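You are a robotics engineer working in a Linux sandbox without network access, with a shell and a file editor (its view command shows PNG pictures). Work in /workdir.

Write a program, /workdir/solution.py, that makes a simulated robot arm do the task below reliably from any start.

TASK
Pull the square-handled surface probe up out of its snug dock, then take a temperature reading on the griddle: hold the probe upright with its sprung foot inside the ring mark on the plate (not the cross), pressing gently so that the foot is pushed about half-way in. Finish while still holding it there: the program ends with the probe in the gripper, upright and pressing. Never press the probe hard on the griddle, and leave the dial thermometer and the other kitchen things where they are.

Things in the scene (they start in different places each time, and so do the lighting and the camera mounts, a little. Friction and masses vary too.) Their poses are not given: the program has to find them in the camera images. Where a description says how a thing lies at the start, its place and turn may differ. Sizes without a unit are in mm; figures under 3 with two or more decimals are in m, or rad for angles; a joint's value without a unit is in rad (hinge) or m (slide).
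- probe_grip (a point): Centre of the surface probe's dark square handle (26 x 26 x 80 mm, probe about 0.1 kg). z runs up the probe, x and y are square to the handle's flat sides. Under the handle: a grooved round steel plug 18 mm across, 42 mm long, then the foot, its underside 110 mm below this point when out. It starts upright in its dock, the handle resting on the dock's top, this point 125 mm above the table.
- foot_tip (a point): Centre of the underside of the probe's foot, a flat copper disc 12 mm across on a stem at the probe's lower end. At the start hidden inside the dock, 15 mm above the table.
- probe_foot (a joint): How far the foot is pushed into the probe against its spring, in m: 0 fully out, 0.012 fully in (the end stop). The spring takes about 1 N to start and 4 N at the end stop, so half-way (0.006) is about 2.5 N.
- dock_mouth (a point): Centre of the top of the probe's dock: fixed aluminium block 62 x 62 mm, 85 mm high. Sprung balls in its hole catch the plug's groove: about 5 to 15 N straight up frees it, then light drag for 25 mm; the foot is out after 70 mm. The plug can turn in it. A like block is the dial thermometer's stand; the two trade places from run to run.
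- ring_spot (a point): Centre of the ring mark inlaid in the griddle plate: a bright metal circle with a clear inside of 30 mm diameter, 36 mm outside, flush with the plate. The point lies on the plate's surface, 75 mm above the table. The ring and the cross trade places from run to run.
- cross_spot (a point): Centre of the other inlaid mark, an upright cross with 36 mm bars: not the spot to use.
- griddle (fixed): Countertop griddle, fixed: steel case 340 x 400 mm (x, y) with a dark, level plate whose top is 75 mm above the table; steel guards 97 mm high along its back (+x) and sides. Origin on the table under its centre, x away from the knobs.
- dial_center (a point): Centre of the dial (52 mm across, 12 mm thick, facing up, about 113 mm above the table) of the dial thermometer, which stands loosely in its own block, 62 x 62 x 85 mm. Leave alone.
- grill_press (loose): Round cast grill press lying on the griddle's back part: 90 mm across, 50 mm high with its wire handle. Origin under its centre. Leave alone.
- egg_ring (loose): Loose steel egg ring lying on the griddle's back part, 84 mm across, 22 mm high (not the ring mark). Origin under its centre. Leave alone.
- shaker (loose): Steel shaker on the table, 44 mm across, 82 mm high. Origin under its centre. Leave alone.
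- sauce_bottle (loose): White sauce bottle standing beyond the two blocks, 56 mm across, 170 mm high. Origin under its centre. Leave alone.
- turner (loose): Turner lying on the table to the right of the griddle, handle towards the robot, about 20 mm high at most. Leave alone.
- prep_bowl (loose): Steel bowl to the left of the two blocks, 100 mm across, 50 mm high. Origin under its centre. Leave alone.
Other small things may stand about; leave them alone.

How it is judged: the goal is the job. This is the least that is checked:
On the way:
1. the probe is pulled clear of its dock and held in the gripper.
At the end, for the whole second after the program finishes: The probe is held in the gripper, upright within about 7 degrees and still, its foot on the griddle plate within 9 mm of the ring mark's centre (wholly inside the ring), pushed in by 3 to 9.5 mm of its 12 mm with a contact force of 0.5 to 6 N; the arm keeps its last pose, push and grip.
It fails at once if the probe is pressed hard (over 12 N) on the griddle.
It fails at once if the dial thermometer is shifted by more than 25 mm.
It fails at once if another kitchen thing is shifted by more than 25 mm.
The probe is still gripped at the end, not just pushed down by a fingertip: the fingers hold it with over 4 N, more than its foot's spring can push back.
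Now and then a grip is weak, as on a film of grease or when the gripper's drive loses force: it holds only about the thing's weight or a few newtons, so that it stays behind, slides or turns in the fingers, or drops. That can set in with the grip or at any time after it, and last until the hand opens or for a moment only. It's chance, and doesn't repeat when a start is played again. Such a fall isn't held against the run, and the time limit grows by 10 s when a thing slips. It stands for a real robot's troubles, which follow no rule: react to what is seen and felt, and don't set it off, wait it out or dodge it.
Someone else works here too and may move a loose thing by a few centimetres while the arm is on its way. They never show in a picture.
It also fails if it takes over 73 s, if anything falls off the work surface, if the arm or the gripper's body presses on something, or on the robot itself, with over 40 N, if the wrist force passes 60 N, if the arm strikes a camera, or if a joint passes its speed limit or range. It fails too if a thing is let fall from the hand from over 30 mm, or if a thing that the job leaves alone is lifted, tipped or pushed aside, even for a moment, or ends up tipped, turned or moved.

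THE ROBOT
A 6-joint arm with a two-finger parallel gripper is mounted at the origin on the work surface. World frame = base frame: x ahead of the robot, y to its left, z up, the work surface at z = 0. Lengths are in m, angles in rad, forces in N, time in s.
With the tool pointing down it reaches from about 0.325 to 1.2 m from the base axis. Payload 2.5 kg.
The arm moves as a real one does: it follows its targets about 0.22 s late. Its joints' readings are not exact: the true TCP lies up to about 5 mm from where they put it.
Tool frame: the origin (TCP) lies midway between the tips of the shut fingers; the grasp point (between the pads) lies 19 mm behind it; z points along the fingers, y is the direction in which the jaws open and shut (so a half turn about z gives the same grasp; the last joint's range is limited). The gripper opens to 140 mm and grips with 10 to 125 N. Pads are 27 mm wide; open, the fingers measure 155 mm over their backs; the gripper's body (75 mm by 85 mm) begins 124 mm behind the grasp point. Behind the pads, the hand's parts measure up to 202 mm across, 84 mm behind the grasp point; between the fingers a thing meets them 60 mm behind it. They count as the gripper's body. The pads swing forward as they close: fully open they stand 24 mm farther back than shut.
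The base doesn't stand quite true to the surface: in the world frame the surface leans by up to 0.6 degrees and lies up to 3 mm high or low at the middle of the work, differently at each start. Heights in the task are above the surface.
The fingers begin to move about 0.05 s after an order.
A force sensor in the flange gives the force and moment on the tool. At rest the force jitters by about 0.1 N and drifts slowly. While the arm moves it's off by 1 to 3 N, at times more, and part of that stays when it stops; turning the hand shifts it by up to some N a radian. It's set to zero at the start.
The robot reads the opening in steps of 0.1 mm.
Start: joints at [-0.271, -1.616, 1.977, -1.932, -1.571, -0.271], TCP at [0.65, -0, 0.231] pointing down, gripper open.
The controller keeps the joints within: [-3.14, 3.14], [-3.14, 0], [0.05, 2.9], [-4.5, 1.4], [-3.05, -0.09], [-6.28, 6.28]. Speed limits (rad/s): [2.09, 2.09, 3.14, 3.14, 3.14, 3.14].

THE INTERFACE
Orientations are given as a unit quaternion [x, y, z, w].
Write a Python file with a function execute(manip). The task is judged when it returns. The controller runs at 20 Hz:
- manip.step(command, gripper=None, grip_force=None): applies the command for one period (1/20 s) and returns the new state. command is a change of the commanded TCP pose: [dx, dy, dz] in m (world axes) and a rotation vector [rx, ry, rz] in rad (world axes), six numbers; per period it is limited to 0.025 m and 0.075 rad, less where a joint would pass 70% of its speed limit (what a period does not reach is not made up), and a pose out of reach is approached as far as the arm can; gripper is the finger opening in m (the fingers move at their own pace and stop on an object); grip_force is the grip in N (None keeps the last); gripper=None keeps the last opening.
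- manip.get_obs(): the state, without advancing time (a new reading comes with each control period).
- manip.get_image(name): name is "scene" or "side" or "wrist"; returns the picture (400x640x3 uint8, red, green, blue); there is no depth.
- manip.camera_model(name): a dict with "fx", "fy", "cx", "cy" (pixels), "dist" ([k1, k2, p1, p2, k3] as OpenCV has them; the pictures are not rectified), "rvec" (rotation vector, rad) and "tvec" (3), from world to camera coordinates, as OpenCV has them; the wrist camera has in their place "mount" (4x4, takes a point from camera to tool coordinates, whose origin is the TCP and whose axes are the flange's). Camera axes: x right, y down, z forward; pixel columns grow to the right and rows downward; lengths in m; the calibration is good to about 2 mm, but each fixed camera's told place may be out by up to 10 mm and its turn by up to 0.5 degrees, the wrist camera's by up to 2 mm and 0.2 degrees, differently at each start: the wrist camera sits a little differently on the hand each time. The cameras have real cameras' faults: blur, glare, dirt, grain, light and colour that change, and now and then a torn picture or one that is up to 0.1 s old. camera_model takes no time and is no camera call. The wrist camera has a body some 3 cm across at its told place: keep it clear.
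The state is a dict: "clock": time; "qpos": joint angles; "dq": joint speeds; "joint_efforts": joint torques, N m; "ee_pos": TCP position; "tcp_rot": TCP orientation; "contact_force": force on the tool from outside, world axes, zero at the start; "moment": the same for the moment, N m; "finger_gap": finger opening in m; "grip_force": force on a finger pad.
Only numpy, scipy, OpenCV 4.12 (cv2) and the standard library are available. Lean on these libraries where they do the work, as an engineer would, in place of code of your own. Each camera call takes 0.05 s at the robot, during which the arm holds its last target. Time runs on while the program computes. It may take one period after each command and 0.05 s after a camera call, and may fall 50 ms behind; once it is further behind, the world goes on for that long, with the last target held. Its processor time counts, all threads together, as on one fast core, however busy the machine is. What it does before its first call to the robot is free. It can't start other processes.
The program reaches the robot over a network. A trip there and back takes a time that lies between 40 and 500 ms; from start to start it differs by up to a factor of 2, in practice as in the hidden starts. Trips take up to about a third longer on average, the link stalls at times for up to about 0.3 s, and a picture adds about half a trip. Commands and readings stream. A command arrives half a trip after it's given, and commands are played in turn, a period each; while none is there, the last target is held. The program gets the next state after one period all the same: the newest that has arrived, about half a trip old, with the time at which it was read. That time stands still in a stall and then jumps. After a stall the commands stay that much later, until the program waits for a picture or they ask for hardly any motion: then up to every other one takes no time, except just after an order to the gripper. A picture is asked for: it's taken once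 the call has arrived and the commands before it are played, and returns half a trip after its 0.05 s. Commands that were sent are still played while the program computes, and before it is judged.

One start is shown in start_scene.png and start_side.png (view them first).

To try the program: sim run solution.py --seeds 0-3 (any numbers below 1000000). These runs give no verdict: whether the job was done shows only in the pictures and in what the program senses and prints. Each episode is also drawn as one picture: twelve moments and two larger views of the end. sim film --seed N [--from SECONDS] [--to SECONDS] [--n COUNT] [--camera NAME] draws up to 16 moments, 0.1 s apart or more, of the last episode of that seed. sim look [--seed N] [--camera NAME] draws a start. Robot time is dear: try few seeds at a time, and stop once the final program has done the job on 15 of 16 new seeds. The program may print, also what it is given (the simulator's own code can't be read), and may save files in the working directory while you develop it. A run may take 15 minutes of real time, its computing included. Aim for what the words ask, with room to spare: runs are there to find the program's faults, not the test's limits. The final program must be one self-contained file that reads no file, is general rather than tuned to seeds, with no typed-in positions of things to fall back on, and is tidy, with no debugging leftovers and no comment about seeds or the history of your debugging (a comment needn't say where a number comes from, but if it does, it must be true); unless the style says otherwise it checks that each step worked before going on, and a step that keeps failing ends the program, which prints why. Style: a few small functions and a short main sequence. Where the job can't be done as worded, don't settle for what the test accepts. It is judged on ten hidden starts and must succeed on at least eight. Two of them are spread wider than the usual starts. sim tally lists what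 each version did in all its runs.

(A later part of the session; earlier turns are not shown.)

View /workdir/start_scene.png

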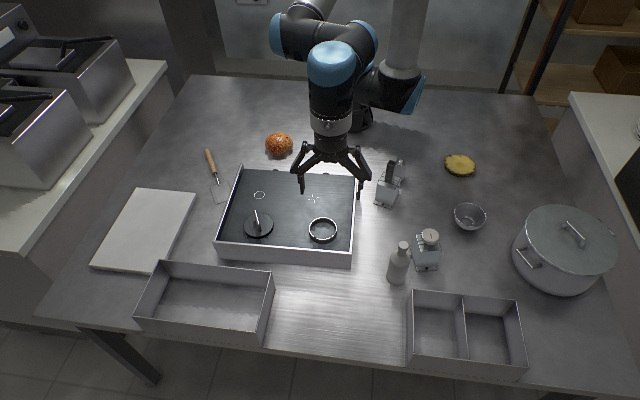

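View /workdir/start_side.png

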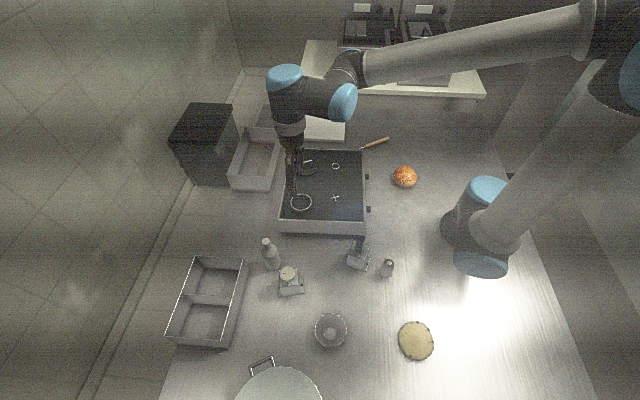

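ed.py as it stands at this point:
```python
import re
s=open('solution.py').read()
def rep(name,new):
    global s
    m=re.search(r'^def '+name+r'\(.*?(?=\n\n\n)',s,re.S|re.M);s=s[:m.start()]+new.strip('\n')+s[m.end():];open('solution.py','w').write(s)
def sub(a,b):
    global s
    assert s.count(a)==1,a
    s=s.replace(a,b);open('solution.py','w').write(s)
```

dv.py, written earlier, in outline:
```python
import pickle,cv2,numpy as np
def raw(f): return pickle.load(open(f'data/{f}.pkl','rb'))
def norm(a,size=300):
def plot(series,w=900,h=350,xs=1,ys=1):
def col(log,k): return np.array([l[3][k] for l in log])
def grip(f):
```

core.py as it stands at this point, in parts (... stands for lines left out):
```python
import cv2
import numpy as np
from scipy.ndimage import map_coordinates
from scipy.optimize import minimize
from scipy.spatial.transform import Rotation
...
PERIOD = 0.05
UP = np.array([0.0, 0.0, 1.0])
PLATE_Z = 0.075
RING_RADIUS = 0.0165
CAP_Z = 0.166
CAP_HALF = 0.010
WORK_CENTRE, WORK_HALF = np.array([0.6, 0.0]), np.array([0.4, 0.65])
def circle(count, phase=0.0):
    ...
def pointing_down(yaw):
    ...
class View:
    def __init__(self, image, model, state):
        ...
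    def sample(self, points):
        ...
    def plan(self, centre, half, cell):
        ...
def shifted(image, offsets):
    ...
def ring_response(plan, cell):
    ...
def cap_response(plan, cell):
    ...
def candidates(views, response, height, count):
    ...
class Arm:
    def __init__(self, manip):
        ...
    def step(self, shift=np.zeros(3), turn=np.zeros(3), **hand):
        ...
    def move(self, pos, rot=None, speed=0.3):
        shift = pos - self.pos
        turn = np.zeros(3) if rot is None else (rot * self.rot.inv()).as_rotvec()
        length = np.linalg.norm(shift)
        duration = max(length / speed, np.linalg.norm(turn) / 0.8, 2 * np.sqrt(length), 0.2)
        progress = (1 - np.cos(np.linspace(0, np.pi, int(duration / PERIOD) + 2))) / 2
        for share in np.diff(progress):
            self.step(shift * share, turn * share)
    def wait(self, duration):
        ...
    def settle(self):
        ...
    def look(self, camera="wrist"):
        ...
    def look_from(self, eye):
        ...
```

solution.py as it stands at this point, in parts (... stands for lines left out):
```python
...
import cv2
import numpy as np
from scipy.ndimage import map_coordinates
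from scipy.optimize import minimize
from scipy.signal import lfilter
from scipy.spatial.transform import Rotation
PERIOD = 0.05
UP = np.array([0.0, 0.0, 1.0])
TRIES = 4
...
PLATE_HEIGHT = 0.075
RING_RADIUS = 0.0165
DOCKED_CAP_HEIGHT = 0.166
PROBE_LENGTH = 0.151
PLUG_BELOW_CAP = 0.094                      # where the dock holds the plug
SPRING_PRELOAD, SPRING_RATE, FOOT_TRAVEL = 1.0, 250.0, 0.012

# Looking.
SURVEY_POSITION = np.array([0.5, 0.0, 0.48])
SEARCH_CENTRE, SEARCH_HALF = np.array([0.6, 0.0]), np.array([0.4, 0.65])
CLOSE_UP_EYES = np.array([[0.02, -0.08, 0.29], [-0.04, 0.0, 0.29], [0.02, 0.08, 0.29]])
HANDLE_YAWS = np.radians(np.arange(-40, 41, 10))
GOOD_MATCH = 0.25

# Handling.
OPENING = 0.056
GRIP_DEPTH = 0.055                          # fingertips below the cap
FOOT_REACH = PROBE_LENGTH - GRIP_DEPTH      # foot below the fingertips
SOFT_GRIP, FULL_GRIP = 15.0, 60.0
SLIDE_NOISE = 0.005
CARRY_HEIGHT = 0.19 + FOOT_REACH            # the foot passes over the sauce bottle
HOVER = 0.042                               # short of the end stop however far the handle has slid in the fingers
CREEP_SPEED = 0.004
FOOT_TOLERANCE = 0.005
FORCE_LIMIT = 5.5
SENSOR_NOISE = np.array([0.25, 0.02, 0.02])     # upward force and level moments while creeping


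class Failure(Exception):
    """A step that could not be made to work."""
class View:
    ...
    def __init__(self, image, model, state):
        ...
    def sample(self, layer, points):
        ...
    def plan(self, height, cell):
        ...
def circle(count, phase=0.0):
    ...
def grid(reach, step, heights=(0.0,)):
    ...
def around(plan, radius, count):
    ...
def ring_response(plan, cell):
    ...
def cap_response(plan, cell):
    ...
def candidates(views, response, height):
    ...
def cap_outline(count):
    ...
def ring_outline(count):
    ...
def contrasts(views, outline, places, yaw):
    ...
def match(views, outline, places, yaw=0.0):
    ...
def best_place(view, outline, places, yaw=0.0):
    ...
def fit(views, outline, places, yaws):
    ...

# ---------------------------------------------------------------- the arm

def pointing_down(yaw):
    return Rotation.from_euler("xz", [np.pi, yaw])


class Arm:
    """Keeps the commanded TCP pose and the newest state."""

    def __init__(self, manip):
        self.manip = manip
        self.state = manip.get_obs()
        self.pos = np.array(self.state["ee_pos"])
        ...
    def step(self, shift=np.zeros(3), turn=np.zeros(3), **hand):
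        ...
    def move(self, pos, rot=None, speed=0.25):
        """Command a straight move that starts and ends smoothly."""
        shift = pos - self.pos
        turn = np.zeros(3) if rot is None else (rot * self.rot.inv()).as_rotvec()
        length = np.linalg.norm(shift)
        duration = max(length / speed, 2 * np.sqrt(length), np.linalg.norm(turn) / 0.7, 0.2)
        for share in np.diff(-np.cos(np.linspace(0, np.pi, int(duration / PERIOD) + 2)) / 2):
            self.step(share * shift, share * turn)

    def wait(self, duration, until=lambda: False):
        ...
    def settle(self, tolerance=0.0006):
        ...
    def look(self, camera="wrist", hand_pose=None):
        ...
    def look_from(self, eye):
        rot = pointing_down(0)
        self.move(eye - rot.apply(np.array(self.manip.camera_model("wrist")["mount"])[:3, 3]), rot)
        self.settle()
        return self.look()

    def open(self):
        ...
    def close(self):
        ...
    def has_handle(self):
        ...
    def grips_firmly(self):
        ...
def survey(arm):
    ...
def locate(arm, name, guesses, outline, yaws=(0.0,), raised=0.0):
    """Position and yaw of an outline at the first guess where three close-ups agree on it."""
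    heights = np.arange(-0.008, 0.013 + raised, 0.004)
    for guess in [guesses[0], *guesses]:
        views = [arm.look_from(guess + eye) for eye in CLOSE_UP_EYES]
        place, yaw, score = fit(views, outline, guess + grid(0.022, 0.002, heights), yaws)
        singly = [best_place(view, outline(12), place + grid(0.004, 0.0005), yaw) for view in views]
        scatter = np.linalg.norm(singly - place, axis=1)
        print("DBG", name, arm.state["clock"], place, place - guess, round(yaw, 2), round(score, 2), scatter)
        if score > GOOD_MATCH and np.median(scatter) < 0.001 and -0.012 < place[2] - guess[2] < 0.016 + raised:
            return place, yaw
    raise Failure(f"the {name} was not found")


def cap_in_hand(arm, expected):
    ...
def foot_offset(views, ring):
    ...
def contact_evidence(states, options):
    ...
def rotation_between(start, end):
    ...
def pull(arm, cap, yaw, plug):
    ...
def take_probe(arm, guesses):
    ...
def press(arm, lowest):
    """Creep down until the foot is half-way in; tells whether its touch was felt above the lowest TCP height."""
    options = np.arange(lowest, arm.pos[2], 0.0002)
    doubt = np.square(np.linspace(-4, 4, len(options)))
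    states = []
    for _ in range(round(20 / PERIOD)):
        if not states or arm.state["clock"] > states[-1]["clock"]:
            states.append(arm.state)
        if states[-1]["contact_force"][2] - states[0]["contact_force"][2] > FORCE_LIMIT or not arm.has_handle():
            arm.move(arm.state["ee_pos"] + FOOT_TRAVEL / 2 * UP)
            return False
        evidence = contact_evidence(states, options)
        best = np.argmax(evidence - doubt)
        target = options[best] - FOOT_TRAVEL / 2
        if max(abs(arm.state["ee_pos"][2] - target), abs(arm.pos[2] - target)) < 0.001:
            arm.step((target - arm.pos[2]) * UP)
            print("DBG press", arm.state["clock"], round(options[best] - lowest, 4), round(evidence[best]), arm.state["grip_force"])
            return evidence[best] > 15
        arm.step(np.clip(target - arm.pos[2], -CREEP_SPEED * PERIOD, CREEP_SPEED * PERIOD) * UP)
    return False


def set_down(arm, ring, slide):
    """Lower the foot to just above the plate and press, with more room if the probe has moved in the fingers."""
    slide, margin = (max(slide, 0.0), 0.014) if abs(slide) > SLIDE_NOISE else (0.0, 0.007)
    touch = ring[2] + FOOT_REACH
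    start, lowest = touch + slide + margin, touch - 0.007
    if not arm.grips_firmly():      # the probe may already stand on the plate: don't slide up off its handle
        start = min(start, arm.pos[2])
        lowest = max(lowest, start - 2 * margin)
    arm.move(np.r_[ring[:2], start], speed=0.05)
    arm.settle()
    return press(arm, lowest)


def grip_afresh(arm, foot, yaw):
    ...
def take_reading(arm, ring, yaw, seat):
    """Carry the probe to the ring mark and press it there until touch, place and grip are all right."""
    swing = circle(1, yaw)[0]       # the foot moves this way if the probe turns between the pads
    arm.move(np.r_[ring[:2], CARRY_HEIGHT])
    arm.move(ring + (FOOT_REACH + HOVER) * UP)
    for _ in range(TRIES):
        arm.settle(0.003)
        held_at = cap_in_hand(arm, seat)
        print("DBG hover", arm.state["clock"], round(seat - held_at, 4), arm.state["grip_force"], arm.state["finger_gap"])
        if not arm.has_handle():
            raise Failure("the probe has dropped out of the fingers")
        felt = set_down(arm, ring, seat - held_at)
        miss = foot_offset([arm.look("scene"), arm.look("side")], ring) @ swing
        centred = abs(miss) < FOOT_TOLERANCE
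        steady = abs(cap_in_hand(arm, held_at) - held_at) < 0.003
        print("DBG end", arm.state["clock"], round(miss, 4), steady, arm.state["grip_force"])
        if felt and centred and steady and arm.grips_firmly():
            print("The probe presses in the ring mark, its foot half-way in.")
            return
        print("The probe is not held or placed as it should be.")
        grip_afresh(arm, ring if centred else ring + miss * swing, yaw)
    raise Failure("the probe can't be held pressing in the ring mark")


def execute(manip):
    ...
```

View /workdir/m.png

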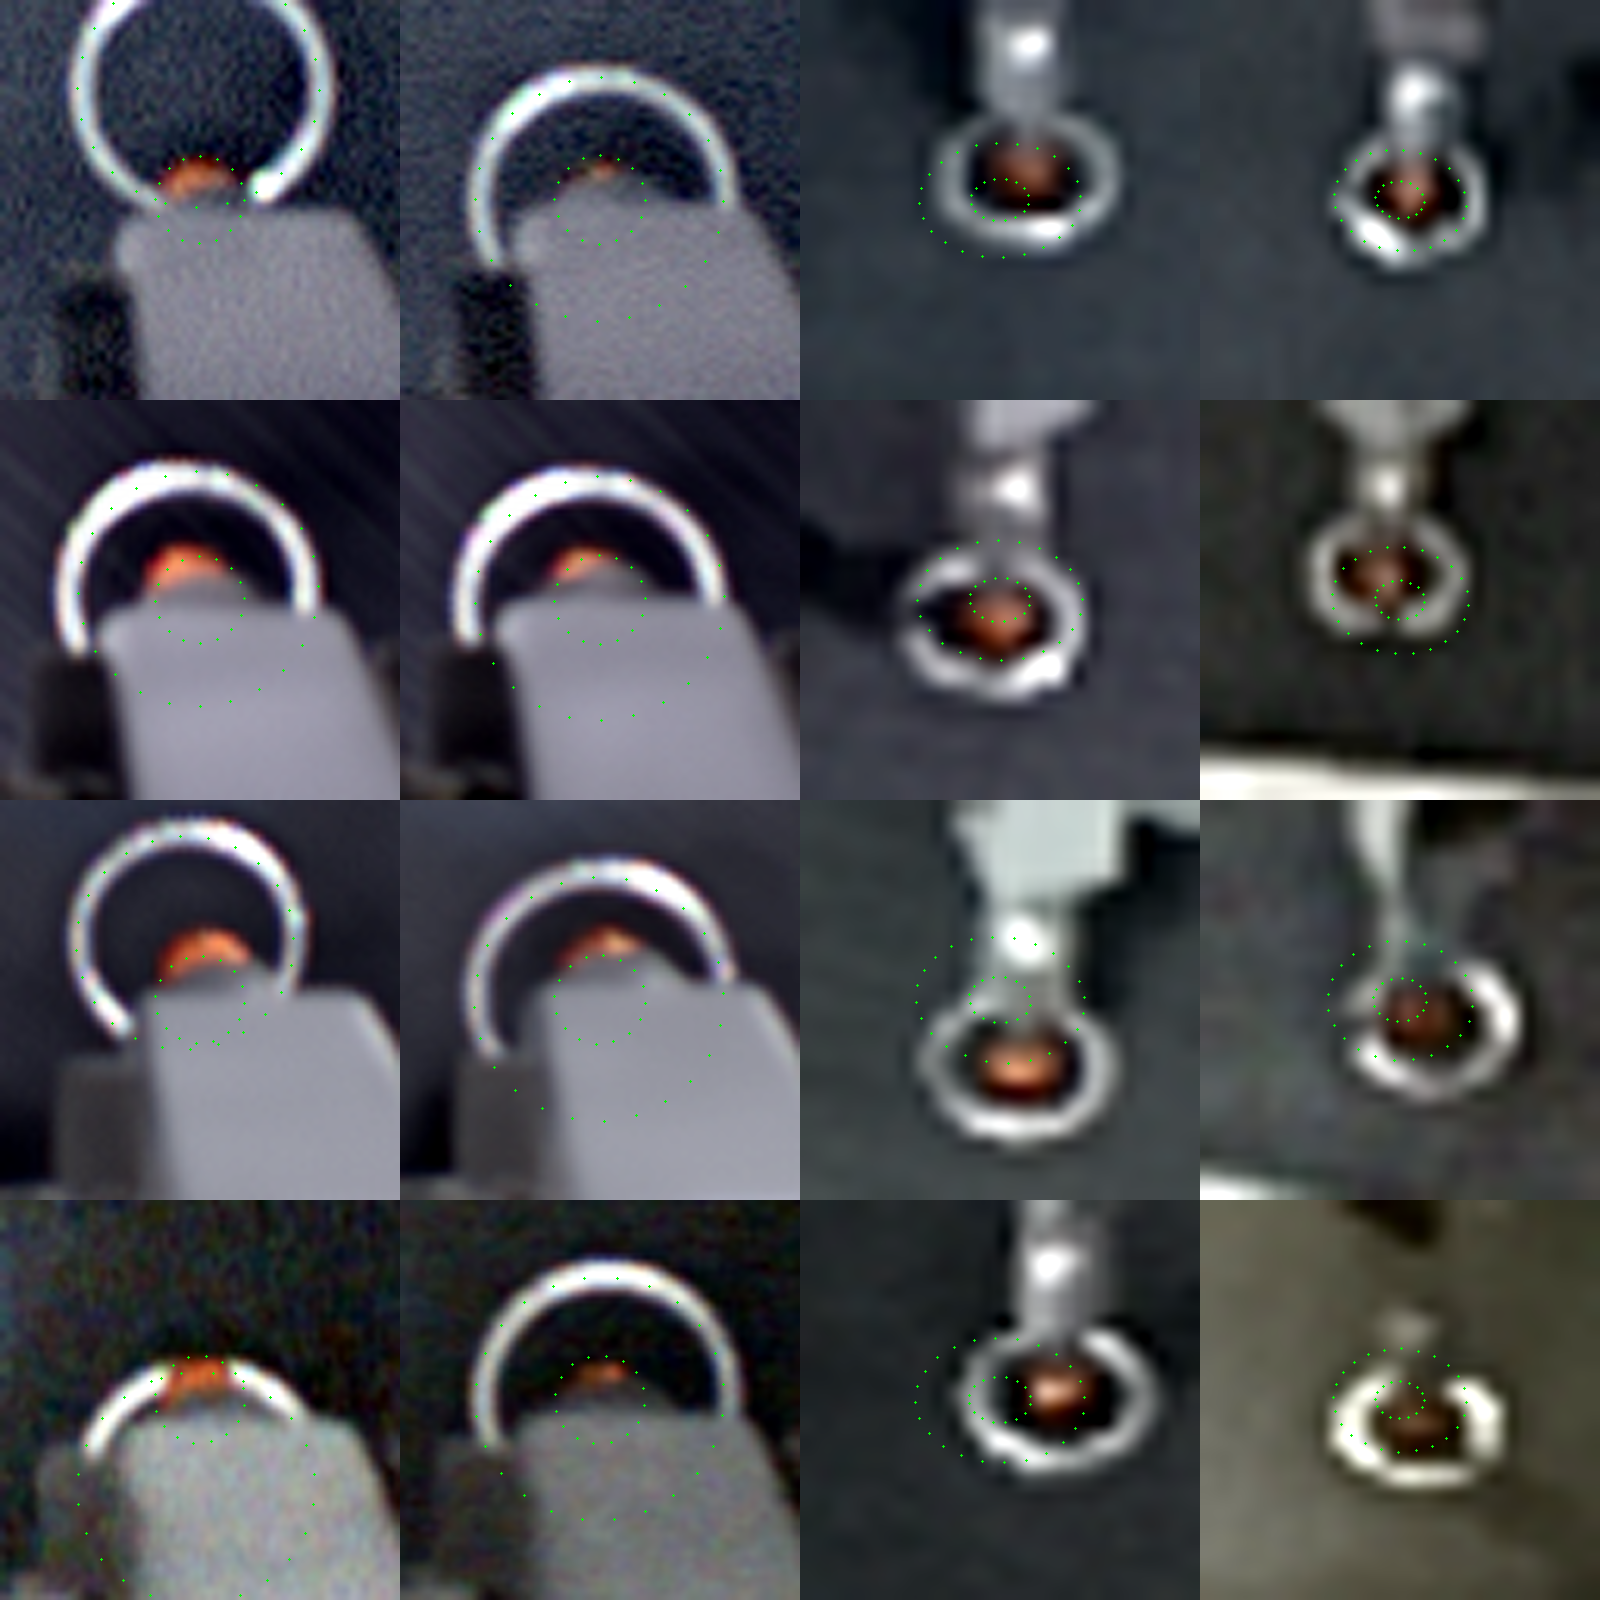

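```bash
cd /workdir; python3 - <<'E'
from ed import *
sub("[[0.02, -0.08, 0.29], [-0.04, 0.0, 0.29], [0.02, 0.08, 0.29]]","[[0.02, -0.085, 0.31], [-0.03, 0.0, 0.31], [0.02, 0.085, 0.31]]")
sub('''class Arm:''','''def clear_of_base(pos, radius):
    """The position, pushed out to a radius from the base axis if it lies within it."""
    return np.r_[pos[:2] * max(1.0, radius / np.linalg.norm(pos[:2])), pos[2]]


class Arm:''')
sub('''        """Command a straight move that starts and ends smoothly."""
        shift = pos - self.pos
''','''        """Command a smooth move, straight except where it would pass inside the arm's reach."""
        start, shift = self.pos, pos - self.pos
''')
sub('''        for share in np.diff(-np.cos(np.linspace(0, np.pi, int(duration / PERIOD) + 2)) / 2):
            self.step(share * shift, share * turn)
''','''        progress = (1 - np.cos(np.linspace(0, np.pi, int(duration / PERIOD) + 2))) / 2
        for done, share in zip(progress[1:], np.diff(progress)):
            self.step(clear_of_base(start + done * shift, INNER_REACH) - self.pos, share * turn)
''')
sub('''        self.move(eye - rot.apply(np.array(self.manip.camera_model("wrist")["mount"])[:3, 3]), rot)
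''','''        mount = np.array(self.manip.camera_model("wrist")["mount"])
        self.move(clear_of_base(eye - rot.apply(mount[:3, 3]), INNER_REACH + 0.02), rot)
''')
sub("TRIES = 4\n","TRIES = 4\nINNER_REACH = 0.33\n")
sub('FOOT_TOLERANCE = 0.005','FOOT_TOLERANCE = 0.006')
sub('''        print("DBG", name''','''        print("DBG ", name''')
sub('''        miss = foot_offset([arm.look("scene"), arm.look("side")], ring) @ swing
        centred = abs(miss) < FOOT_TOLERANCE''','''        offset = foot_offset([arm.look("scene"), arm.look("side")], ring)
        miss = offset @ swing
        centred = abs(miss) < FOOT_TOLERANCE''')
sub('''            print("The probe presses in the ring mark, its foot half-way in.")
            return
        print("The probe is not held or placed as it should be.")''','''            print(f"Done: foot half-way in, {1000 * np.linalg.norm(offset):.0f} mm from the ring mark's centre.")
            return
        print(f"Gripping afresh (touch felt: {felt}, centred: {centred}, steady: {steady}, firm: {arm.grips_firmly()}).")''')
sub('''            print("DBG press", arm.state["clock"], round(options[best] - lowest, 4), round(evidence[best]), arm.state["grip_force"])
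''','')
sub('''    return press(arm, lowest)''','''    felt = press(arm, lowest)
    print(f"By the wrist camera's heights the foot is {1000 * (touch + slide - arm.pos[2]):.1f} mm in.")
    return felt''')
E
sed -i '/DBG/d' solution.py
python3 - <<'E'
from dv import *
from solution import *
import re
T=[];Fa=[];rng=np.random.default_rng(0)
for tag,seeds in(('d',range(11,17)),('e',range(17,29))):
  for s in seeds:
    c,o,_=raw(f'{tag}_{s}');V=[View(im,c[n],x) for n,im,x in o[:9]]
    g=candidates(V[:3],cap_response,.166)[0];G=grid(.022,.002,np.arange(-.008,.013,.004))
    T.append(fit(V[6:9],cap_outline,g+G,HANDLE_YAWS)[2])
    for d in circle(6)*.085: Fa.append(fit(V[6:9],cap_outline,g+d+G,HANDLE_YAWS)[2])
print(np.sort(T)[:4],np.sort(Fa)[-6:])
E
cat solution.py
```

```text
[0.4227 0.4257 0.4484 0.4768] [0.2511 0.2553 0.2712 0.2866 0.3003 0.3011]
"""Pull the surface probe from its dock and press its foot half-way in, inside the griddle's ring mark."""
import cv2
import numpy as np
from scipy.ndimage import map_coordinates
from scipy.optimize import minimize
from scipy.signal import lfilter
from scipy.spatial.transform import Rotation

PERIOD = 0.05
UP = np.array([0.0, 0.0, 1.0])
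TRIES = 4
INNER_REACH = 0.33

# The things. The cap is the black square on top of the probe's handle.
PLATE_HEIGHT = 0.075
RING_RADIUS = 0.0165
DOCKED_CAP_HEIGHT = 0.166
PROBE_LENGTH = 0.151
PLUG_BELOW_CAP = 0.094                      # where the dock holds the plug
SPRING_PRELOAD, SPRING_RATE, FOOT_TRAVEL = 1.0, 250.0, 0.012

# Looking.
SURVEY_POSITION = np.array([0.5, 0.0, 0.48])
SEARCH_CENTRE, SEARCH_HALF = np.array([0.6, 0.0]), np.array([0.4, 0.65])
CLOSE_UP_EYES = np.array([[0.02, -0.085, 0.31], [-0.03, 0.0, 0.31], [0.02, 0.085, 0.31]])
HANDLE_YAWS = np.radians(np.arange(-40, 41, 10))
GOOD_MATCH = 0.25

# Handling.
OPENING = 0.056
GRIP_DEPTH = 0.055                          # fingertips below the cap
FOOT_REACH = PROBE_LENGTH - GRIP_DEPTH      # foot below the fingertips
SOFT_GRIP, FULL_GRIP = 15.0, 60.0
SLIDE_NOISE = 0.005
CARRY_HEIGHT = 0.19 + FOOT_REACH            # the foot passes over the sauce bottle
HOVER = 0.042                               # short of the end stop however far the handle has slid in the fingers
CREEP_SPEED = 0.004
FOOT_TOLERANCE = 0.006
FORCE_LIMIT = 5.5
SENSOR_NOISE = np.array([0.25, 0.02, 0.02])     # upward force and level moments while creeping


class Failure(Exception):
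    """A step that could not be made to work."""


# ---------------------------------------------------------------- pictures

class View:
    """An undistorted picture and the pose of the camera that took it."""

    def __init__(self, image, model, state):
        K = np.array([[model["fx"], 0, model["cx"]], [0, model["fy"], model["cy"]], [0, 0, 1]])
        if "mount" in model:
            tool, mount = Rotation.from_quat(state["tcp_rot"]).as_matrix(), np.array(model["mount"])
            R, self.eye = (tool @ mount[:3, :3]).T, state["ee_pos"] + tool @ mount[:3, 3]
        else:
            R = Rotation.from_rotvec(np.array(model["rvec"])).as_matrix()
            self.eye = -R.T @ model["tvec"]
        self.projection = K @ R
        maps = cv2.initUndistortRectifyMap(K, np.array(model["dist"]), None, K, image.shape[1::-1], cv2.CV_32FC1)
        smooth = cv2.GaussianBlur(image.astype(np.float32), (0, 0), 0.6)
        red, green, blue = cv2.split(cv2.remap(smooth, *maps, cv2.INTER_LINEAR, borderMode=cv2.BORDER_REPLICATE))
        grey = (red + green + blue) / 3
        self.brightness = 2 * np.log(grey + np.median(grey) + 2)    # contrasts hardly depend on exposure
        self.redness = red - (green + blue) / 2

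    def sample(self, layer, points):
        """A layer's values where world points appear."""
        u, v, w = np.moveaxis((points - self.eye) @ self.projection.T, -1, 0)
        return map_coordinates(layer, [v / w, u / w], order=1, mode="nearest")

    def plan(self, height, cell):
        """The brightness projected on the search area at a height; columns along x, rows along y."""
        to_ray = np.c_[cell * np.eye(3, 2), np.r_[SEARCH_CENTRE - SEARCH_HALF, height] - self.eye]
        size = tuple(np.round(2 * SEARCH_HALF / cell).astype(int))
        return cv2.warpPerspective(self.brightness, self.projection @ to_ray, size, borderMode=cv2.BORDER_REPLICATE,
                                   flags=cv2.INTER_LINEAR | cv2.WARP_INVERSE_MAP)


def circle(count, phase=0.0):
    angles = phase + np.arange(count) * 2 * np.pi / count
    return np.c_[np.cos(angles), np.sin(angles), np.zeros(count)]


def grid(reach, step, heights=(0.0,)):
    across = np.arange(-reach, reach + step / 2, step)
    return np.stack(np.meshgrid(across, across, heights), axis=-1).reshape(-1, 3)


def around(plan, radius, count):
    """For each cell of a plan, the values on a circle about it."""
    size = plan.shape[::-1]
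    centres = (np.array(size) - 1) / 2 + radius * circle(count)[:, :2]
    return np.array([cv2.getRectSubPix(plan, size, tuple(centre)) for centre in centres])


def ring_response(plan, cell):
    """High at the centre of a thin bright circle of the ring mark's size."""
    inside, line, outside = (around(plan, radius / cell, 16) for radius in (0.009, RING_RADIUS, 0.024))
    return np.sort(line - np.maximum(inside, outside), axis=0)[1:9].mean(axis=0)


def cap_response(plan, cell):
    """High at the centre of a dark patch of the cap's size."""
    inside, outside = (around(plan, radius / cell, 12) for radius in (0.005, 0.014))
    return np.sort(outside, axis=0)[:4].mean(axis=0) - inside.max(axis=0)


def candidates(views, response, height):
    """The places at a height where the views respond most, best first, allowing for calibration errors."""
    cell, total, places = 0.0025, 0, []
    slack = cv2.getStructuringElement(cv2.MORPH_ELLIPSE, (13, 13))
    for view in views:
        votes = np.sqrt(response(cv2.GaussianBlur(view.plan(height, cell), (0, 0), 0.5), cell).clip(0))
        total = total + cv2.GaussianBlur(cv2.dilate(votes, slack), (0, 0), 3)
    for _ in range(TRIES):
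        peak = cv2.minMaxLoc(total)[3]
        places.append(np.r_[SEARCH_CENTRE - SEARCH_HALF + cell * np.array(peak), height])
        cv2.circle(total, peak, round(0.04 / cell), 0, -1)
    return places


def cap_outline(count):
    """Points beside the edges of the cap and of the handle's top: [bright or dark, side, point, xyz]."""
    out, along = circle(4)[:, None], circle(4, np.pi / 2)[:, None]
    square = out + along * np.linspace(-0.75, 0.75, count)[:, None]
    edges = np.concatenate([0.009 * square, 0.013 * square - 0.005 * UP], axis=1)
    return np.array([edges + 0.001 * out, edges - 0.001 * out])


def ring_outline(count):
    """Points on the ring mark and beside it: [bright or dark, quarter, point, xyz]."""
    arcs = circle(4 * count).reshape(4, count, 3)
    line, beside = (np.concatenate([arcs, sign * arcs], axis=1) for sign in (1, -1))
    return np.array([RING_RADIUS * line, RING_RADIUS * line + 0.003 * beside])


def contrasts(views, outline, places, yaw):
    """Contrast across each side of an outline at each place, compressed so that no strong edge dominates."""
    points = places[..., None, None, None, :] + outline @ Rotation.from_rotvec(yaw * UP).as_matrix().T
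    levels = np.array([view.sample(view.brightness, points).mean(axis=-1) for view in views])
    contrast = levels[..., 0, :] - levels[..., 1, :]
    return (contrast / np.sqrt(np.abs(contrast) + 0.02)).mean(axis=0)


def match(views, outline, places, yaw=0.0):
    return contrasts(views, outline, places, yaw).mean(axis=-1)


def best_place(view, outline, places, yaw=0.0):
    return places[match([view], outline, places, yaw).argmax()]


def fit(views, outline, places, yaws):
    """Position, yaw and score of an outline: the best of the given ones, refined."""
    scores = np.array([match(views, outline(3), places, yaw) for yaw in yaws])
    i, j = np.unravel_index(scores.argmax(), scores.shape)
    start, dense = np.r_[places[j], yaws[i]], outline(12)
    simplex = start + np.eye(5, 4) * [0.001, 0.001, 0.002, 0.05]
    best = minimize(lambda pose: -match(views, dense, pose[:3], pose[3]), start, method="Nelder-Mead",
                    options={"initial_simplex": simplex, "maxfev": 200})
    return best.x[:3], best.x[3], -best.fun


# ---------------------------------------------------------------- the arm

def pointing_down(yaw):
    return Rotation.from_euler("xz", [np.pi, yaw])


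def clear_of_base(pos, radius):
    """The position, pushed out to a radius from the base axis if it lies within it."""
    return np.r_[pos[:2] * max(1.0, radius / np.linalg.norm(pos[:2])), pos[2]]


class Arm:
    """Keeps the commanded TCP pose and the newest state."""

    def __init__(self, manip):
        self.manip = manip
        self.state = manip.get_obs()
        self.pos = np.array(self.state["ee_pos"])
        self.rot = Rotation.from_quat(self.state["tcp_rot"])

    def step(self, shift=np.zeros(3), turn=np.zeros(3), **hand):
        self.state = self.manip.step(np.r_[shift, turn], **hand)
        self.pos, self.rot = self.pos + shift, Rotation.from_rotvec(turn) * self.rot

    def move(self, pos, rot=None, speed=0.25):
        """Command a smooth move, straight except where it would pass inside the arm's reach."""
        start, shift = self.pos, pos - self.pos
        turn = np.zeros(3) if rot is None else (rot * self.rot.inv()).as_rotvec()
        length = np.linalg.norm(shift)
        duration = max(length / speed, 2 * np.sqrt(length), np.linalg.norm(turn) / 0.7, 0.2)
        progress = (1 - np.cos(np.linspace(0, np.pi, int(duration / PERIOD) + 2))) / 2
        for done, share in zip(progress[1:], np.diff(progress)):
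            self.step(clear_of_base(start + done * shift, INNER_REACH) - self.pos, share * turn)

    def wait(self, duration, until=lambda: False):
        """Hold the target for a time, or until a condition is met; tells whether it was."""
        for _ in range(round(duration / PERIOD)):
            if until():
                return True
            self.step()
        return until()

    def settle(self, tolerance=0.0006):
        if not self.wait(3.0, lambda: np.linalg.norm(self.state["ee_pos"] - self.pos) < tolerance):
            if np.linalg.norm(self.state["ee_pos"] - self.pos) > 0.003:
                raise Failure("the arm does not reach its target")

    def look(self, camera="wrist", hand_pose=None):
        """A view in the world frame, or in the frame in which the hand has the given pose."""
        image = self.manip.get_image(camera)
        self.state = self.manip.get_obs()
        return View(image, self.manip.camera_model(camera), hand_pose or self.state)

    def look_from(self, eye):
        rot = pointing_down(0)
        mount = np.array(self.manip.camera_model("wrist")["mount"])
        self.move(clear_of_base(eye - rot.apply(mount[:3, 3]), INNER_REACH + 0.02), rot)
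        self.settle()
        return self.look()

    def open(self):
        self.step(gripper=OPENING, grip_force=SOFT_GRIP)
        self.wait(0.2)

    def close(self):
        self.step(gripper=0.0, grip_force=SOFT_GRIP)
        self.wait(0.3)
        self.step(gripper=0.0, grip_force=FULL_GRIP)
        self.wait(1.2, self.grips_firmly)

    def has_handle(self):
        return 0.021 < self.state["finger_gap"] < 0.030

    def grips_firmly(self):
        return self.has_handle() and self.state["grip_force"] > 0.85 * FULL_GRIP


# ---------------------------------------------------------------- finding and measuring

def survey(arm):
    """Likely places of the ring mark and of the cap. Shut fingers hide the least from the wrist camera."""
    arm.step(gripper=0.0, grip_force=SOFT_GRIP)
    arm.move(SURVEY_POSITION, pointing_down(0))
    arm.settle(0.01)
    views = [arm.look(camera) for camera in ("scene", "side", "wrist")]
    arm.open()
    return candidates(views, ring_response, PLATE_HEIGHT), candidates(views, cap_response, DOCKED_CAP_HEIGHT)


def locate(arm, name, guesses, outline, yaws=(0.0,), raised=0.0):
    """Position and yaw of an outline at the first guess where three close-ups agree on it."""
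    heights = np.arange(-0.008, 0.013 + raised, 0.004)
    for guess in [guesses[0], *guesses]:
        views = [arm.look_from(guess + eye) for eye in CLOSE_UP_EYES]
        place, yaw, score = fit(views, outline, guess + grid(0.022, 0.002, heights), yaws)
        singly = [best_place(view, outline(12), place + grid(0.004, 0.0005), yaw) for view in views]
        scatter = np.linalg.norm(singly - place, axis=1)
        if score > GOOD_MATCH and np.median(scatter) < 0.001 and -0.012 < place[2] - guess[2] < 0.016 + raised:
            return place, yaw
    raise Failure(f"the {name} was not found")


def cap_in_hand(arm, expected):
    """Height of the cap above the fingertips; where the picture is ambiguous, the one near the expected height."""
    view = arm.look(hand_pose={"ee_pos": np.zeros(3), "tcp_rot": pointing_down(0).as_quat()})
    heights = np.arange(0.0, 0.08, 0.0005)
    cap, top = (contrasts([view], part, np.outer(heights, UP), 0.0) for part in np.split(cap_outline(12), 2, axis=2))
    sides = cap + np.abs(top) / 2                               # glare can turn the handle's top bright
    score = np.average(sides, axis=1, weights=[3, 1, 3, 1])     # the fingers lie against two of the sides
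    return heights[np.argmax(score + 0.08 * (np.abs(heights - expected) < SLIDE_NOISE))]


def foot_offset(views, ring):
    """Where the fixed cameras see the copper foot relative to the ring mark; zero if they can't make it out."""
    offsets, maps = grid(0.04, 0.001), []
    foot = np.r_[0.003 * circle(6) + 0.001 * UP, np.outer([0.001, 0.005], UP)]
    for view in views:
        seen_ring = best_place(view, ring_outline(6), ring + grid(0.025, 0.001))
        red = view.sample(view.redness, seen_ring + offsets[:, None] + foot).mean(axis=1)
        red = (red - np.median(red)) / (red.std() + 0.5)
        if match([view], ring_outline(6), seen_ring) > 0.2 and red.max() > 3.3:
            maps.append(red)
    if not maps or np.mean(maps, axis=0).max() < 3.3:
        print("The fixed cameras can't make out the foot: relying on the wrist camera's measurements.")
        return np.zeros(3)
    return offsets[np.mean(maps, axis=0).argmax()]


def contact_evidence(states, options):
    """For each TCP height, how much better the wrist's record is explained if the foot touched down there.

    The spring's step and slope show in the upward force, and through the foot's friction in the moment about
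    some level axis. The sensor's drift is filtered out.
    """
    record = np.array([[state["contact_force"][2], *state["moment"][:2]] for state in states])
    depths = options[:, None] - [state["ee_pos"][2] for state in states]
    pushes = (depths > 0) * (SPRING_PRELOAD + SPRING_RATE * depths)
    felt, spring = (lfilter([1, -1], [1, -0.8], signal - signal[:, :3].mean(axis=1, keepdims=True))
                    for signal in ((record / SENSOR_NOISE).T, pushes / SENSOR_NOISE[0]))
    overlap, power = spring @ felt.T, np.square(spring).sum(axis=1)
    return 2 * overlap[:, 0] - power + np.square(overlap[:, 1:]).sum(axis=1) / (power + 1)


# ---------------------------------------------------------------- the job

def rotation_between(start, end):
    return Rotation.align_vectors([end], [start])[0]


def pull(arm, cap, yaw, plug):
    """Grip the handle and lift the probe; the cap's height in the hand, or None if the probe stays behind.

    A probe that was left partly drawn leans about its plug: it is gripped along its axis and then righted.
    """
    lean = rotation_between(UP, cap - plug)
    axis = lean.apply(UP)
    arm.move(cap + 0.025 * axis, lean * pointing_down(yaw))
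    arm.settle(0.005)
    arm.move(cap - GRIP_DEPTH * axis, speed=0.1)
    arm.settle()
    seat = cap_in_hand(arm, GRIP_DEPTH)
    arm.close()
    if not arm.grips_firmly():
        return None
    test_height = max(plug[2] + PLUG_BELOW_CAP - GRIP_DEPTH + 0.018, arm.pos[2] + 0.008)
    arm.move(np.r_[plug[:2], test_height], pointing_down(yaw), speed=0.025)
    arm.settle(0.002)
    slide = seat - cap_in_hand(arm, seat)
    if abs(slide) > SLIDE_NOISE or not arm.grips_firmly():
        return None
    arm.move(np.r_[plug[:2], CARRY_HEIGHT], speed=0.12)
    arm.settle(0.02)
    return seat if arm.has_handle() else None


def take_probe(arm, guesses):
    """Get the probe out of its dock; returns the hand's yaw and the cap's height in the hand."""
    docked, yaw = locate(arm, "docked probe", guesses, cap_outline, HANDLE_YAWS)
    cap = docked
    for _ in range(TRIES):
        seat = pull(arm, cap, yaw, docked - PLUG_BELOW_CAP * UP)
        if seat is not None:
            return yaw, seat
        print("The grip did not hold at the dock.")
        arm.open()
        arm.move(np.r_[arm.pos[:2], max(arm.pos[2], cap[2] + 0.06)], speed=0.15)
        cap, yaw = locate(arm, "slipped probe", [docked], cap_outline, [yaw - 0.2, yaw, yaw + 0.2], raised=0.04)
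    raise Failure("the probe keeps slipping at the dock")


def press(arm, lowest):
    """Creep down until the foot is half-way in; tells whether its touch was felt above the lowest TCP height."""
    options = np.arange(lowest, arm.pos[2], 0.0002)
    doubt = np.square(np.linspace(-4, 4, len(options)))
    states = []
    for _ in range(round(20 / PERIOD)):
        if not states or arm.state["clock"] > states[-1]["clock"]:
            states.append(arm.state)
        if states[-1]["contact_force"][2] - states[0]["contact_force"][2] > FORCE_LIMIT or not arm.has_handle():
            arm.move(arm.state["ee_pos"] + FOOT_TRAVEL / 2 * UP)
            return False
        evidence = contact_evidence(states, options)
        best = np.argmax(evidence - doubt)
        target = options[best] - FOOT_TRAVEL / 2
        if max(abs(arm.state["ee_pos"][2] - target), abs(arm.pos[2] - target)) < 0.001:
            arm.step((target - arm.pos[2]) * UP)
            return evidence[best] > 15
        arm.step(np.clip(target - arm.pos[2], -CREEP_SPEED * PERIOD, CREEP_SPEED * PERIOD) * UP)
    return False


def set_down(arm, ring, slide):
    """Lower the foot to just above the plate and press, with more room if the probe has moved in the fingers."""
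    slide, margin = (max(slide, 0.0), 0.014) if abs(slide) > SLIDE_NOISE else (0.0, 0.007)
    touch = ring[2] + FOOT_REACH
    start, lowest = touch + slide + margin, touch - 0.007
    if not arm.grips_firmly():      # the probe may already stand on the plate: don't slide up off its handle
        start = min(start, arm.pos[2])
        lowest = max(lowest, start - 2 * margin)
    arm.move(np.r_[ring[:2], start], speed=0.05)
    arm.settle()
    felt = press(arm, lowest)
    print(f"By the wrist camera's heights the foot is {1000 * (touch + slide - arm.pos[2]):.1f} mm in.")
    return felt


def grip_afresh(arm, foot, yaw):
    """Stand the pressing probe upright on its flat foot, take a new grip at the usual depth and lift it a little."""
    righting = rotation_between(arm.pos + GRIP_DEPTH / 2 * UP - foot, UP)
    arm.move(foot + righting.apply(arm.pos - foot) + 0.005 * UP, righting * arm.rot, speed=0.015)
    arm.settle()
    arm.open()
    arm.move(foot + FOOT_REACH * UP, pointing_down(yaw))
    arm.wait(0.3)
    arm.close()
    arm.move(arm.pos + 0.007 * UP)


def take_reading(arm, ring, yaw, seat):
    """Carry the probe to the ring mark and press it there until touch, place and grip are all right."""
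    swing = circle(1, yaw)[0]       # the foot moves this way if the probe turns between the pads
    arm.move(np.r_[ring[:2], CARRY_HEIGHT])
    arm.move(ring + (FOOT_REACH + HOVER) * UP)
    for _ in range(TRIES):
        arm.settle(0.003)
        held_at = cap_in_hand(arm, seat)
        if not arm.has_handle():
            raise Failure("the probe has dropped out of the fingers")
        felt = set_down(arm, ring, seat - held_at)
        offset = foot_offset([arm.look("scene"), arm.look("side")], ring)
        miss = offset @ swing
        centred = abs(miss) < FOOT_TOLERANCE
        steady = abs(cap_in_hand(arm, held_at) - held_at) < 0.003
        if felt and centred and steady and arm.grips_firmly():
            print(f"Done: foot half-way in, {1000 * np.linalg.norm(offset):.0f} mm from the ring mark's centre.")
            return
        print(f"Gripping afresh (touch felt: {felt}, centred: {centred}, steady: {steady}, firm: {arm.grips_firmly()}).")
        grip_afresh(arm, ring if centred else ring + miss * swing, yaw)
    raise Failure("the probe can't be held pressing in the ring mark")


def execute(manip):
    cv2.setNumThreads(1)
    arm = Arm(manip)
    try:
        ring_guesses, cap_guesses = survey(arm)
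        ring, _ = locate(arm, "ring mark", ring_guesses, ring_outline)
        yaw, seat = take_probe(arm, cap_guesses)
        take_reading(arm, ring, yaw, seat)
    except Failure as failure:
        print(f"Giving up: {failure}.")
```

```bash
cd /workdir; python3 - <<'E'
from ed import *
sub("GOOD_MATCH = 0.25","GOOD_MATCH = 0.32")
sub("HANDLE_YAWS = np","OTHER_EYES = np.array([[-0.04, -0.06, 0.31], [0.05, 0.0, 0.31], [-0.04, 0.06, 0.31]])       # in case of glare\nHANDLE_YAWS = np")
sub('''    for guess in [guesses[0], *guesses]:
        views = [arm.look_from(guess + eye) for eye in CLOSE_UP_EYES]''','''    for guess, eyes in [(guesses[0], CLOSE_UP_EYES)] + [(guess, OTHER_EYES) for guess in guesses]:
        views = [arm.look_from(guess + eye) for eye in eyes]''')
sub("zero if they can't","None if they can't")
sub('''        print("The fixed cameras can't make out the foot: relying on the wrist camera's measurements.")
        return np.zeros(3)''','''        return None''')
sub("miss = offset @ swing","miss = 0.0 if offset is None else offset @ swing")
sub('''    felt = press(arm, lowest)
    print(f"By the wrist camera's heights the foot is {1000 * (touch + slide - arm.pos[2]):.1f} mm in.")
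    return felt''','''    return press(arm, lowest)''')
sub('''            print(f"Done: foot half-way in, {1000 * np.linalg.norm(offset):.0f} mm from the ring mark's centre.")
''','''            place = "not visible" if offset is None else f"{1000 * np.linalg.norm(offset):.0f} mm off centre"
            print(f"Done: foot half-way in, {place}; fingertips {1000 * (arm.pos[2] - ring[2]):.1f} mm above the plate.")
''')
sub("len(options)))\n","len(options)))     # the middle of the range is likeliest\n")
sub("def around(plan, radius, count):\n    \"\"\"For each cell of a plan, the values on a circle about it.","def around(plan, radius, count):\n    \"\"\"For each cell of a plan, the values on a circle about it; the radius is in cells.")
E
sim run solution.py --seeds 100-107 | tee f1.log | grep -v printed | sed 's/peaks (.*limit)//'
```

```text
seed 100: ran (33.52 s, 0.67 s of it while the program computed)
  : {'wrist_N': 8.64, 'joint_speed': 0.32}
    Done: foot half-way in, 1 mm off centre; fingertips 89.6 mm above the plate.
seed 101: ran (35.9 s, 0.62 s of it while the program computed)
  : {'wrist_N': 9.2, 'joint_speed': 0.39}
    Done: foot half-way in, 1 mm off centre; fingertips 90.0 mm above the plate.
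seed 102: ran (35.83 s, 0.57 s of it while the program computed)
  : {'wrist_N': 8.98, 'joint_speed': 0.38}
    Done: foot half-way in, 2 mm off centre; fingertips 89.0 mm above the plate.
seed 103: ran (36.52 s, 0.59 s of it while the program computed)
  : {'wrist_N': 9.07, 'joint_speed': 0.41}
    Done: foot half-way in, 1 mm off centre; fingertips 89.8 mm above the plate.
seed 104: ran (37.31 s, 0.58 s of it while the program computed)
  : {'wrist_N': 9.35, 'joint_speed': 0.38}
    Done: foot half-way in, 1 mm off centre; fingertips 89.4 mm above the plate.
seed 105: ran (35.23 s, 0.71 s of it while the program computed)
  : {'wrist_N': 8.66, 'joint_speed': 0.39}
    Done: foot half-way in, 1 mm off centre; fingertips 88.8 mm above the plate.
seed 106: ran (32.89 s, 0.62 s of it while the program computed)
  : {'wrist_N': 10.05, 'joint_speed': 0.35}
    Done: foot half-way in, 1 mm off centre; fingertips 89.4 mm above the plate.
seed 107: ran (38.65 s, 0.66 s of it while the program computed)
  : {'wrist_N': 8.61, 'joint_speed': 0.49}
    Done: foot half-way in, 1 mm off centre; fingertips 89.8 mm above the plate.
seed 100 drawn, picture: /workdir/pics/film_53_100.png
seed 101 drawn, picture: /workdir/pics/film_53_101.png
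seed 102 drawn, picture: /workdir/pics/film_53_102.png
seed 103 drawn, picture: /workdir/pics/film_53_103.png
seed 104 drawn, picture: /workdir/pics/film_53_104.png
seed 105 drawn, picture: /workdir/pics/film_53_105.png
seed 106 drawn, picture: /workdir/pics/film_53_106.png
seed 107 drawn, picture: /workdir/pics/film_53_107.png
8 run
```

```bash
cd /workdir; sim run solution.py --seeds 108-115 | tee f2.log | grep -v -e printed -e drawn | sed 's/peaks (.*limit)//'
python3 - <<'E'
import cv2,numpy as np,glob
T=[]
for s in range(100,116):
    im=cv2.imread(glob.glob(f'pics/film_*_{s}.png')[0]);b=im[675:]
    t=np.hstack([cv2.resize(b[170:330,260:380],(210,280)),cv2.resize(b[70:410,750:1090],(280,280))]);cv2.putText(t,str(s),(4,20),0,.7,(0,255,255),2);T.append(t)
cv2.imwrite('m.png',np.vstack([np.hstack(T[i:i+4]) for i in range(0,16,4)]))
E
```

View /workdir/m.png

```text
seed 108: ran (36.03 s, 0.65 s of it while the program computed)
  : {'wrist_N': 8.8, 'joint_speed': 0.35}
    Done: foot half-way in, 2 mm off centre; fingertips 89.6 mm above the plate.
seed 109: ran (35.37 s, 0.65 s of it while the program computed)
  : {'wrist_N': 8.97, 'joint_speed': 0.39}
    Done: foot half-way in, 1 mm off centre; fingertips 90.0 mm above the plate.
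seed 110: ran (36.13 s, 0.71 s of it while the program computed)
  : {'wrist_N': 8.97, 'joint_speed': 0.36}
    Done: foot half-way in, 1 mm off centre; fingertips 88.6 mm above the plate.
seed 111: ran (31.12 s, 0.64 s of it while the program computed)
  : {'wrist_N': 9.39, 'joint_speed': 0.28}
    Done: foot half-way in, 2 mm off centre; fingertips 89.8 mm above the plate.
seed 112: ran (35.78 s, 0.57 s of it while the program computed)
  : {'wrist_N': 9.12, 'joint_speed': 0.42}
    Done: foot half-way in, 1 mm off centre; fingertips 89.8 mm above the plate.
seed 113: ran (32.32 s, 0.6 s of it while the program computed)
  : {'wrist_N': 9.86, 'joint_speed': 0.33}
    Done: foot half-way in, 1 mm off centre; fingertips 89.8 mm above the plate.
seed 114: ran (32.37 s, 0.53 s of it while the program computed)
  : {'wrist_N': 9.46, 'joint_speed': 0.39}
    Done: foot half-way in, 1 mm off centre; fingertips 89.4 mm above the plate.
seed 115: ran (37.05 s, 0.59 s of it while the program computed)
  : {'wrist_N': 9.71, 'joint_speed': 0.35}
    Done: foot half-way in, 1 mm off centre; fingertips 89.4 mm above the plate.
8 run
```

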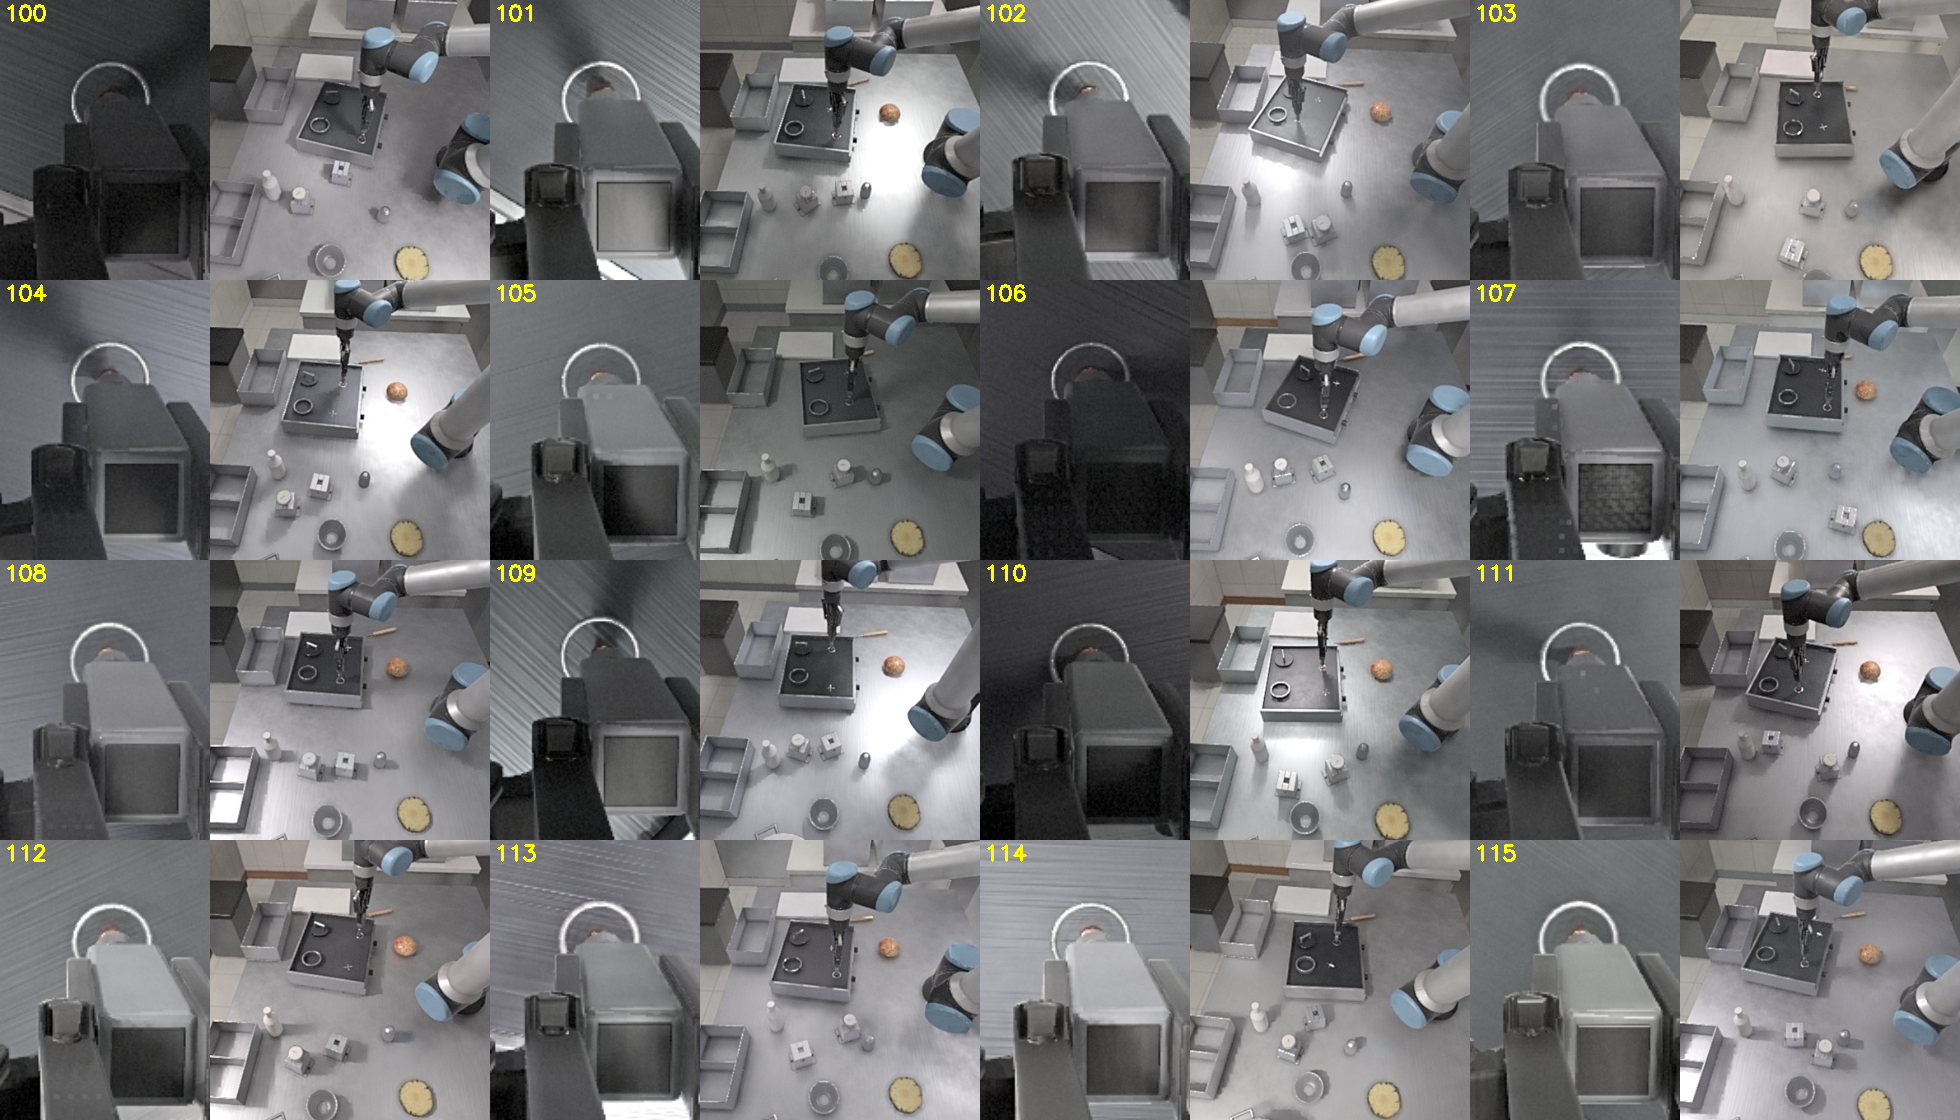

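```bash
cd /workdir; sim tally; grep -nE "DBG|seed|pickle|[^.f ] open\(" solution.py; wc -l solution.py
```

```text
version 1, ex1.py: 1 runs, on seeds 0; peak wrist force 1 N, highest fall 0 mm, largest shift of a thing to be left alone 0 mm
version 2, ex2.py: 9 runs, on seeds 1-9; peak wrist force 2 N, highest fall 0 mm, largest shift of a thing to be left alone 0 mm
version 3, dev.py: 6 runs, on seeds 0-1,5-6,8-9; peak wrist force 2 N, highest fall 0 mm, largest shift of a thing to be left alone 0 mm
version 4, dev.py: 3 runs, on seeds 0,5,8; peak wrist force 9 N, highest fall 0 mm, largest shift of a thing to be left alone 0 mm
version 5, dev.py: 4 runs, on seeds 1,4,6,10; peak wrist force 10 N, highest fall 1 mm, largest shift of a thing to be left alone 0 mm
version 6, dev.py: 6 runs, on seeds 11-16; peak wrist force 10 N, highest fall 5 mm, largest shift of a thing to be left alone 0 mm
version 7, dev.py: 12 runs, on seeds 17-28; peak wrist force 16 N, highest fall 0 mm, largest shift of a thing to be left alone 0 mm
version 8, dev.py: 4 runs, on seeds 22,24,27-28; peak wrist force 10 N, highest fall 2 mm, largest shift of a thing to be left alone 0 mm
version 9, solution.py as it stands: 16 runs, on seeds 100-115; peak wrist force 10 N, highest fall 0 mm, largest shift of a thing to be left alone 0 mm
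435 solution.py
```

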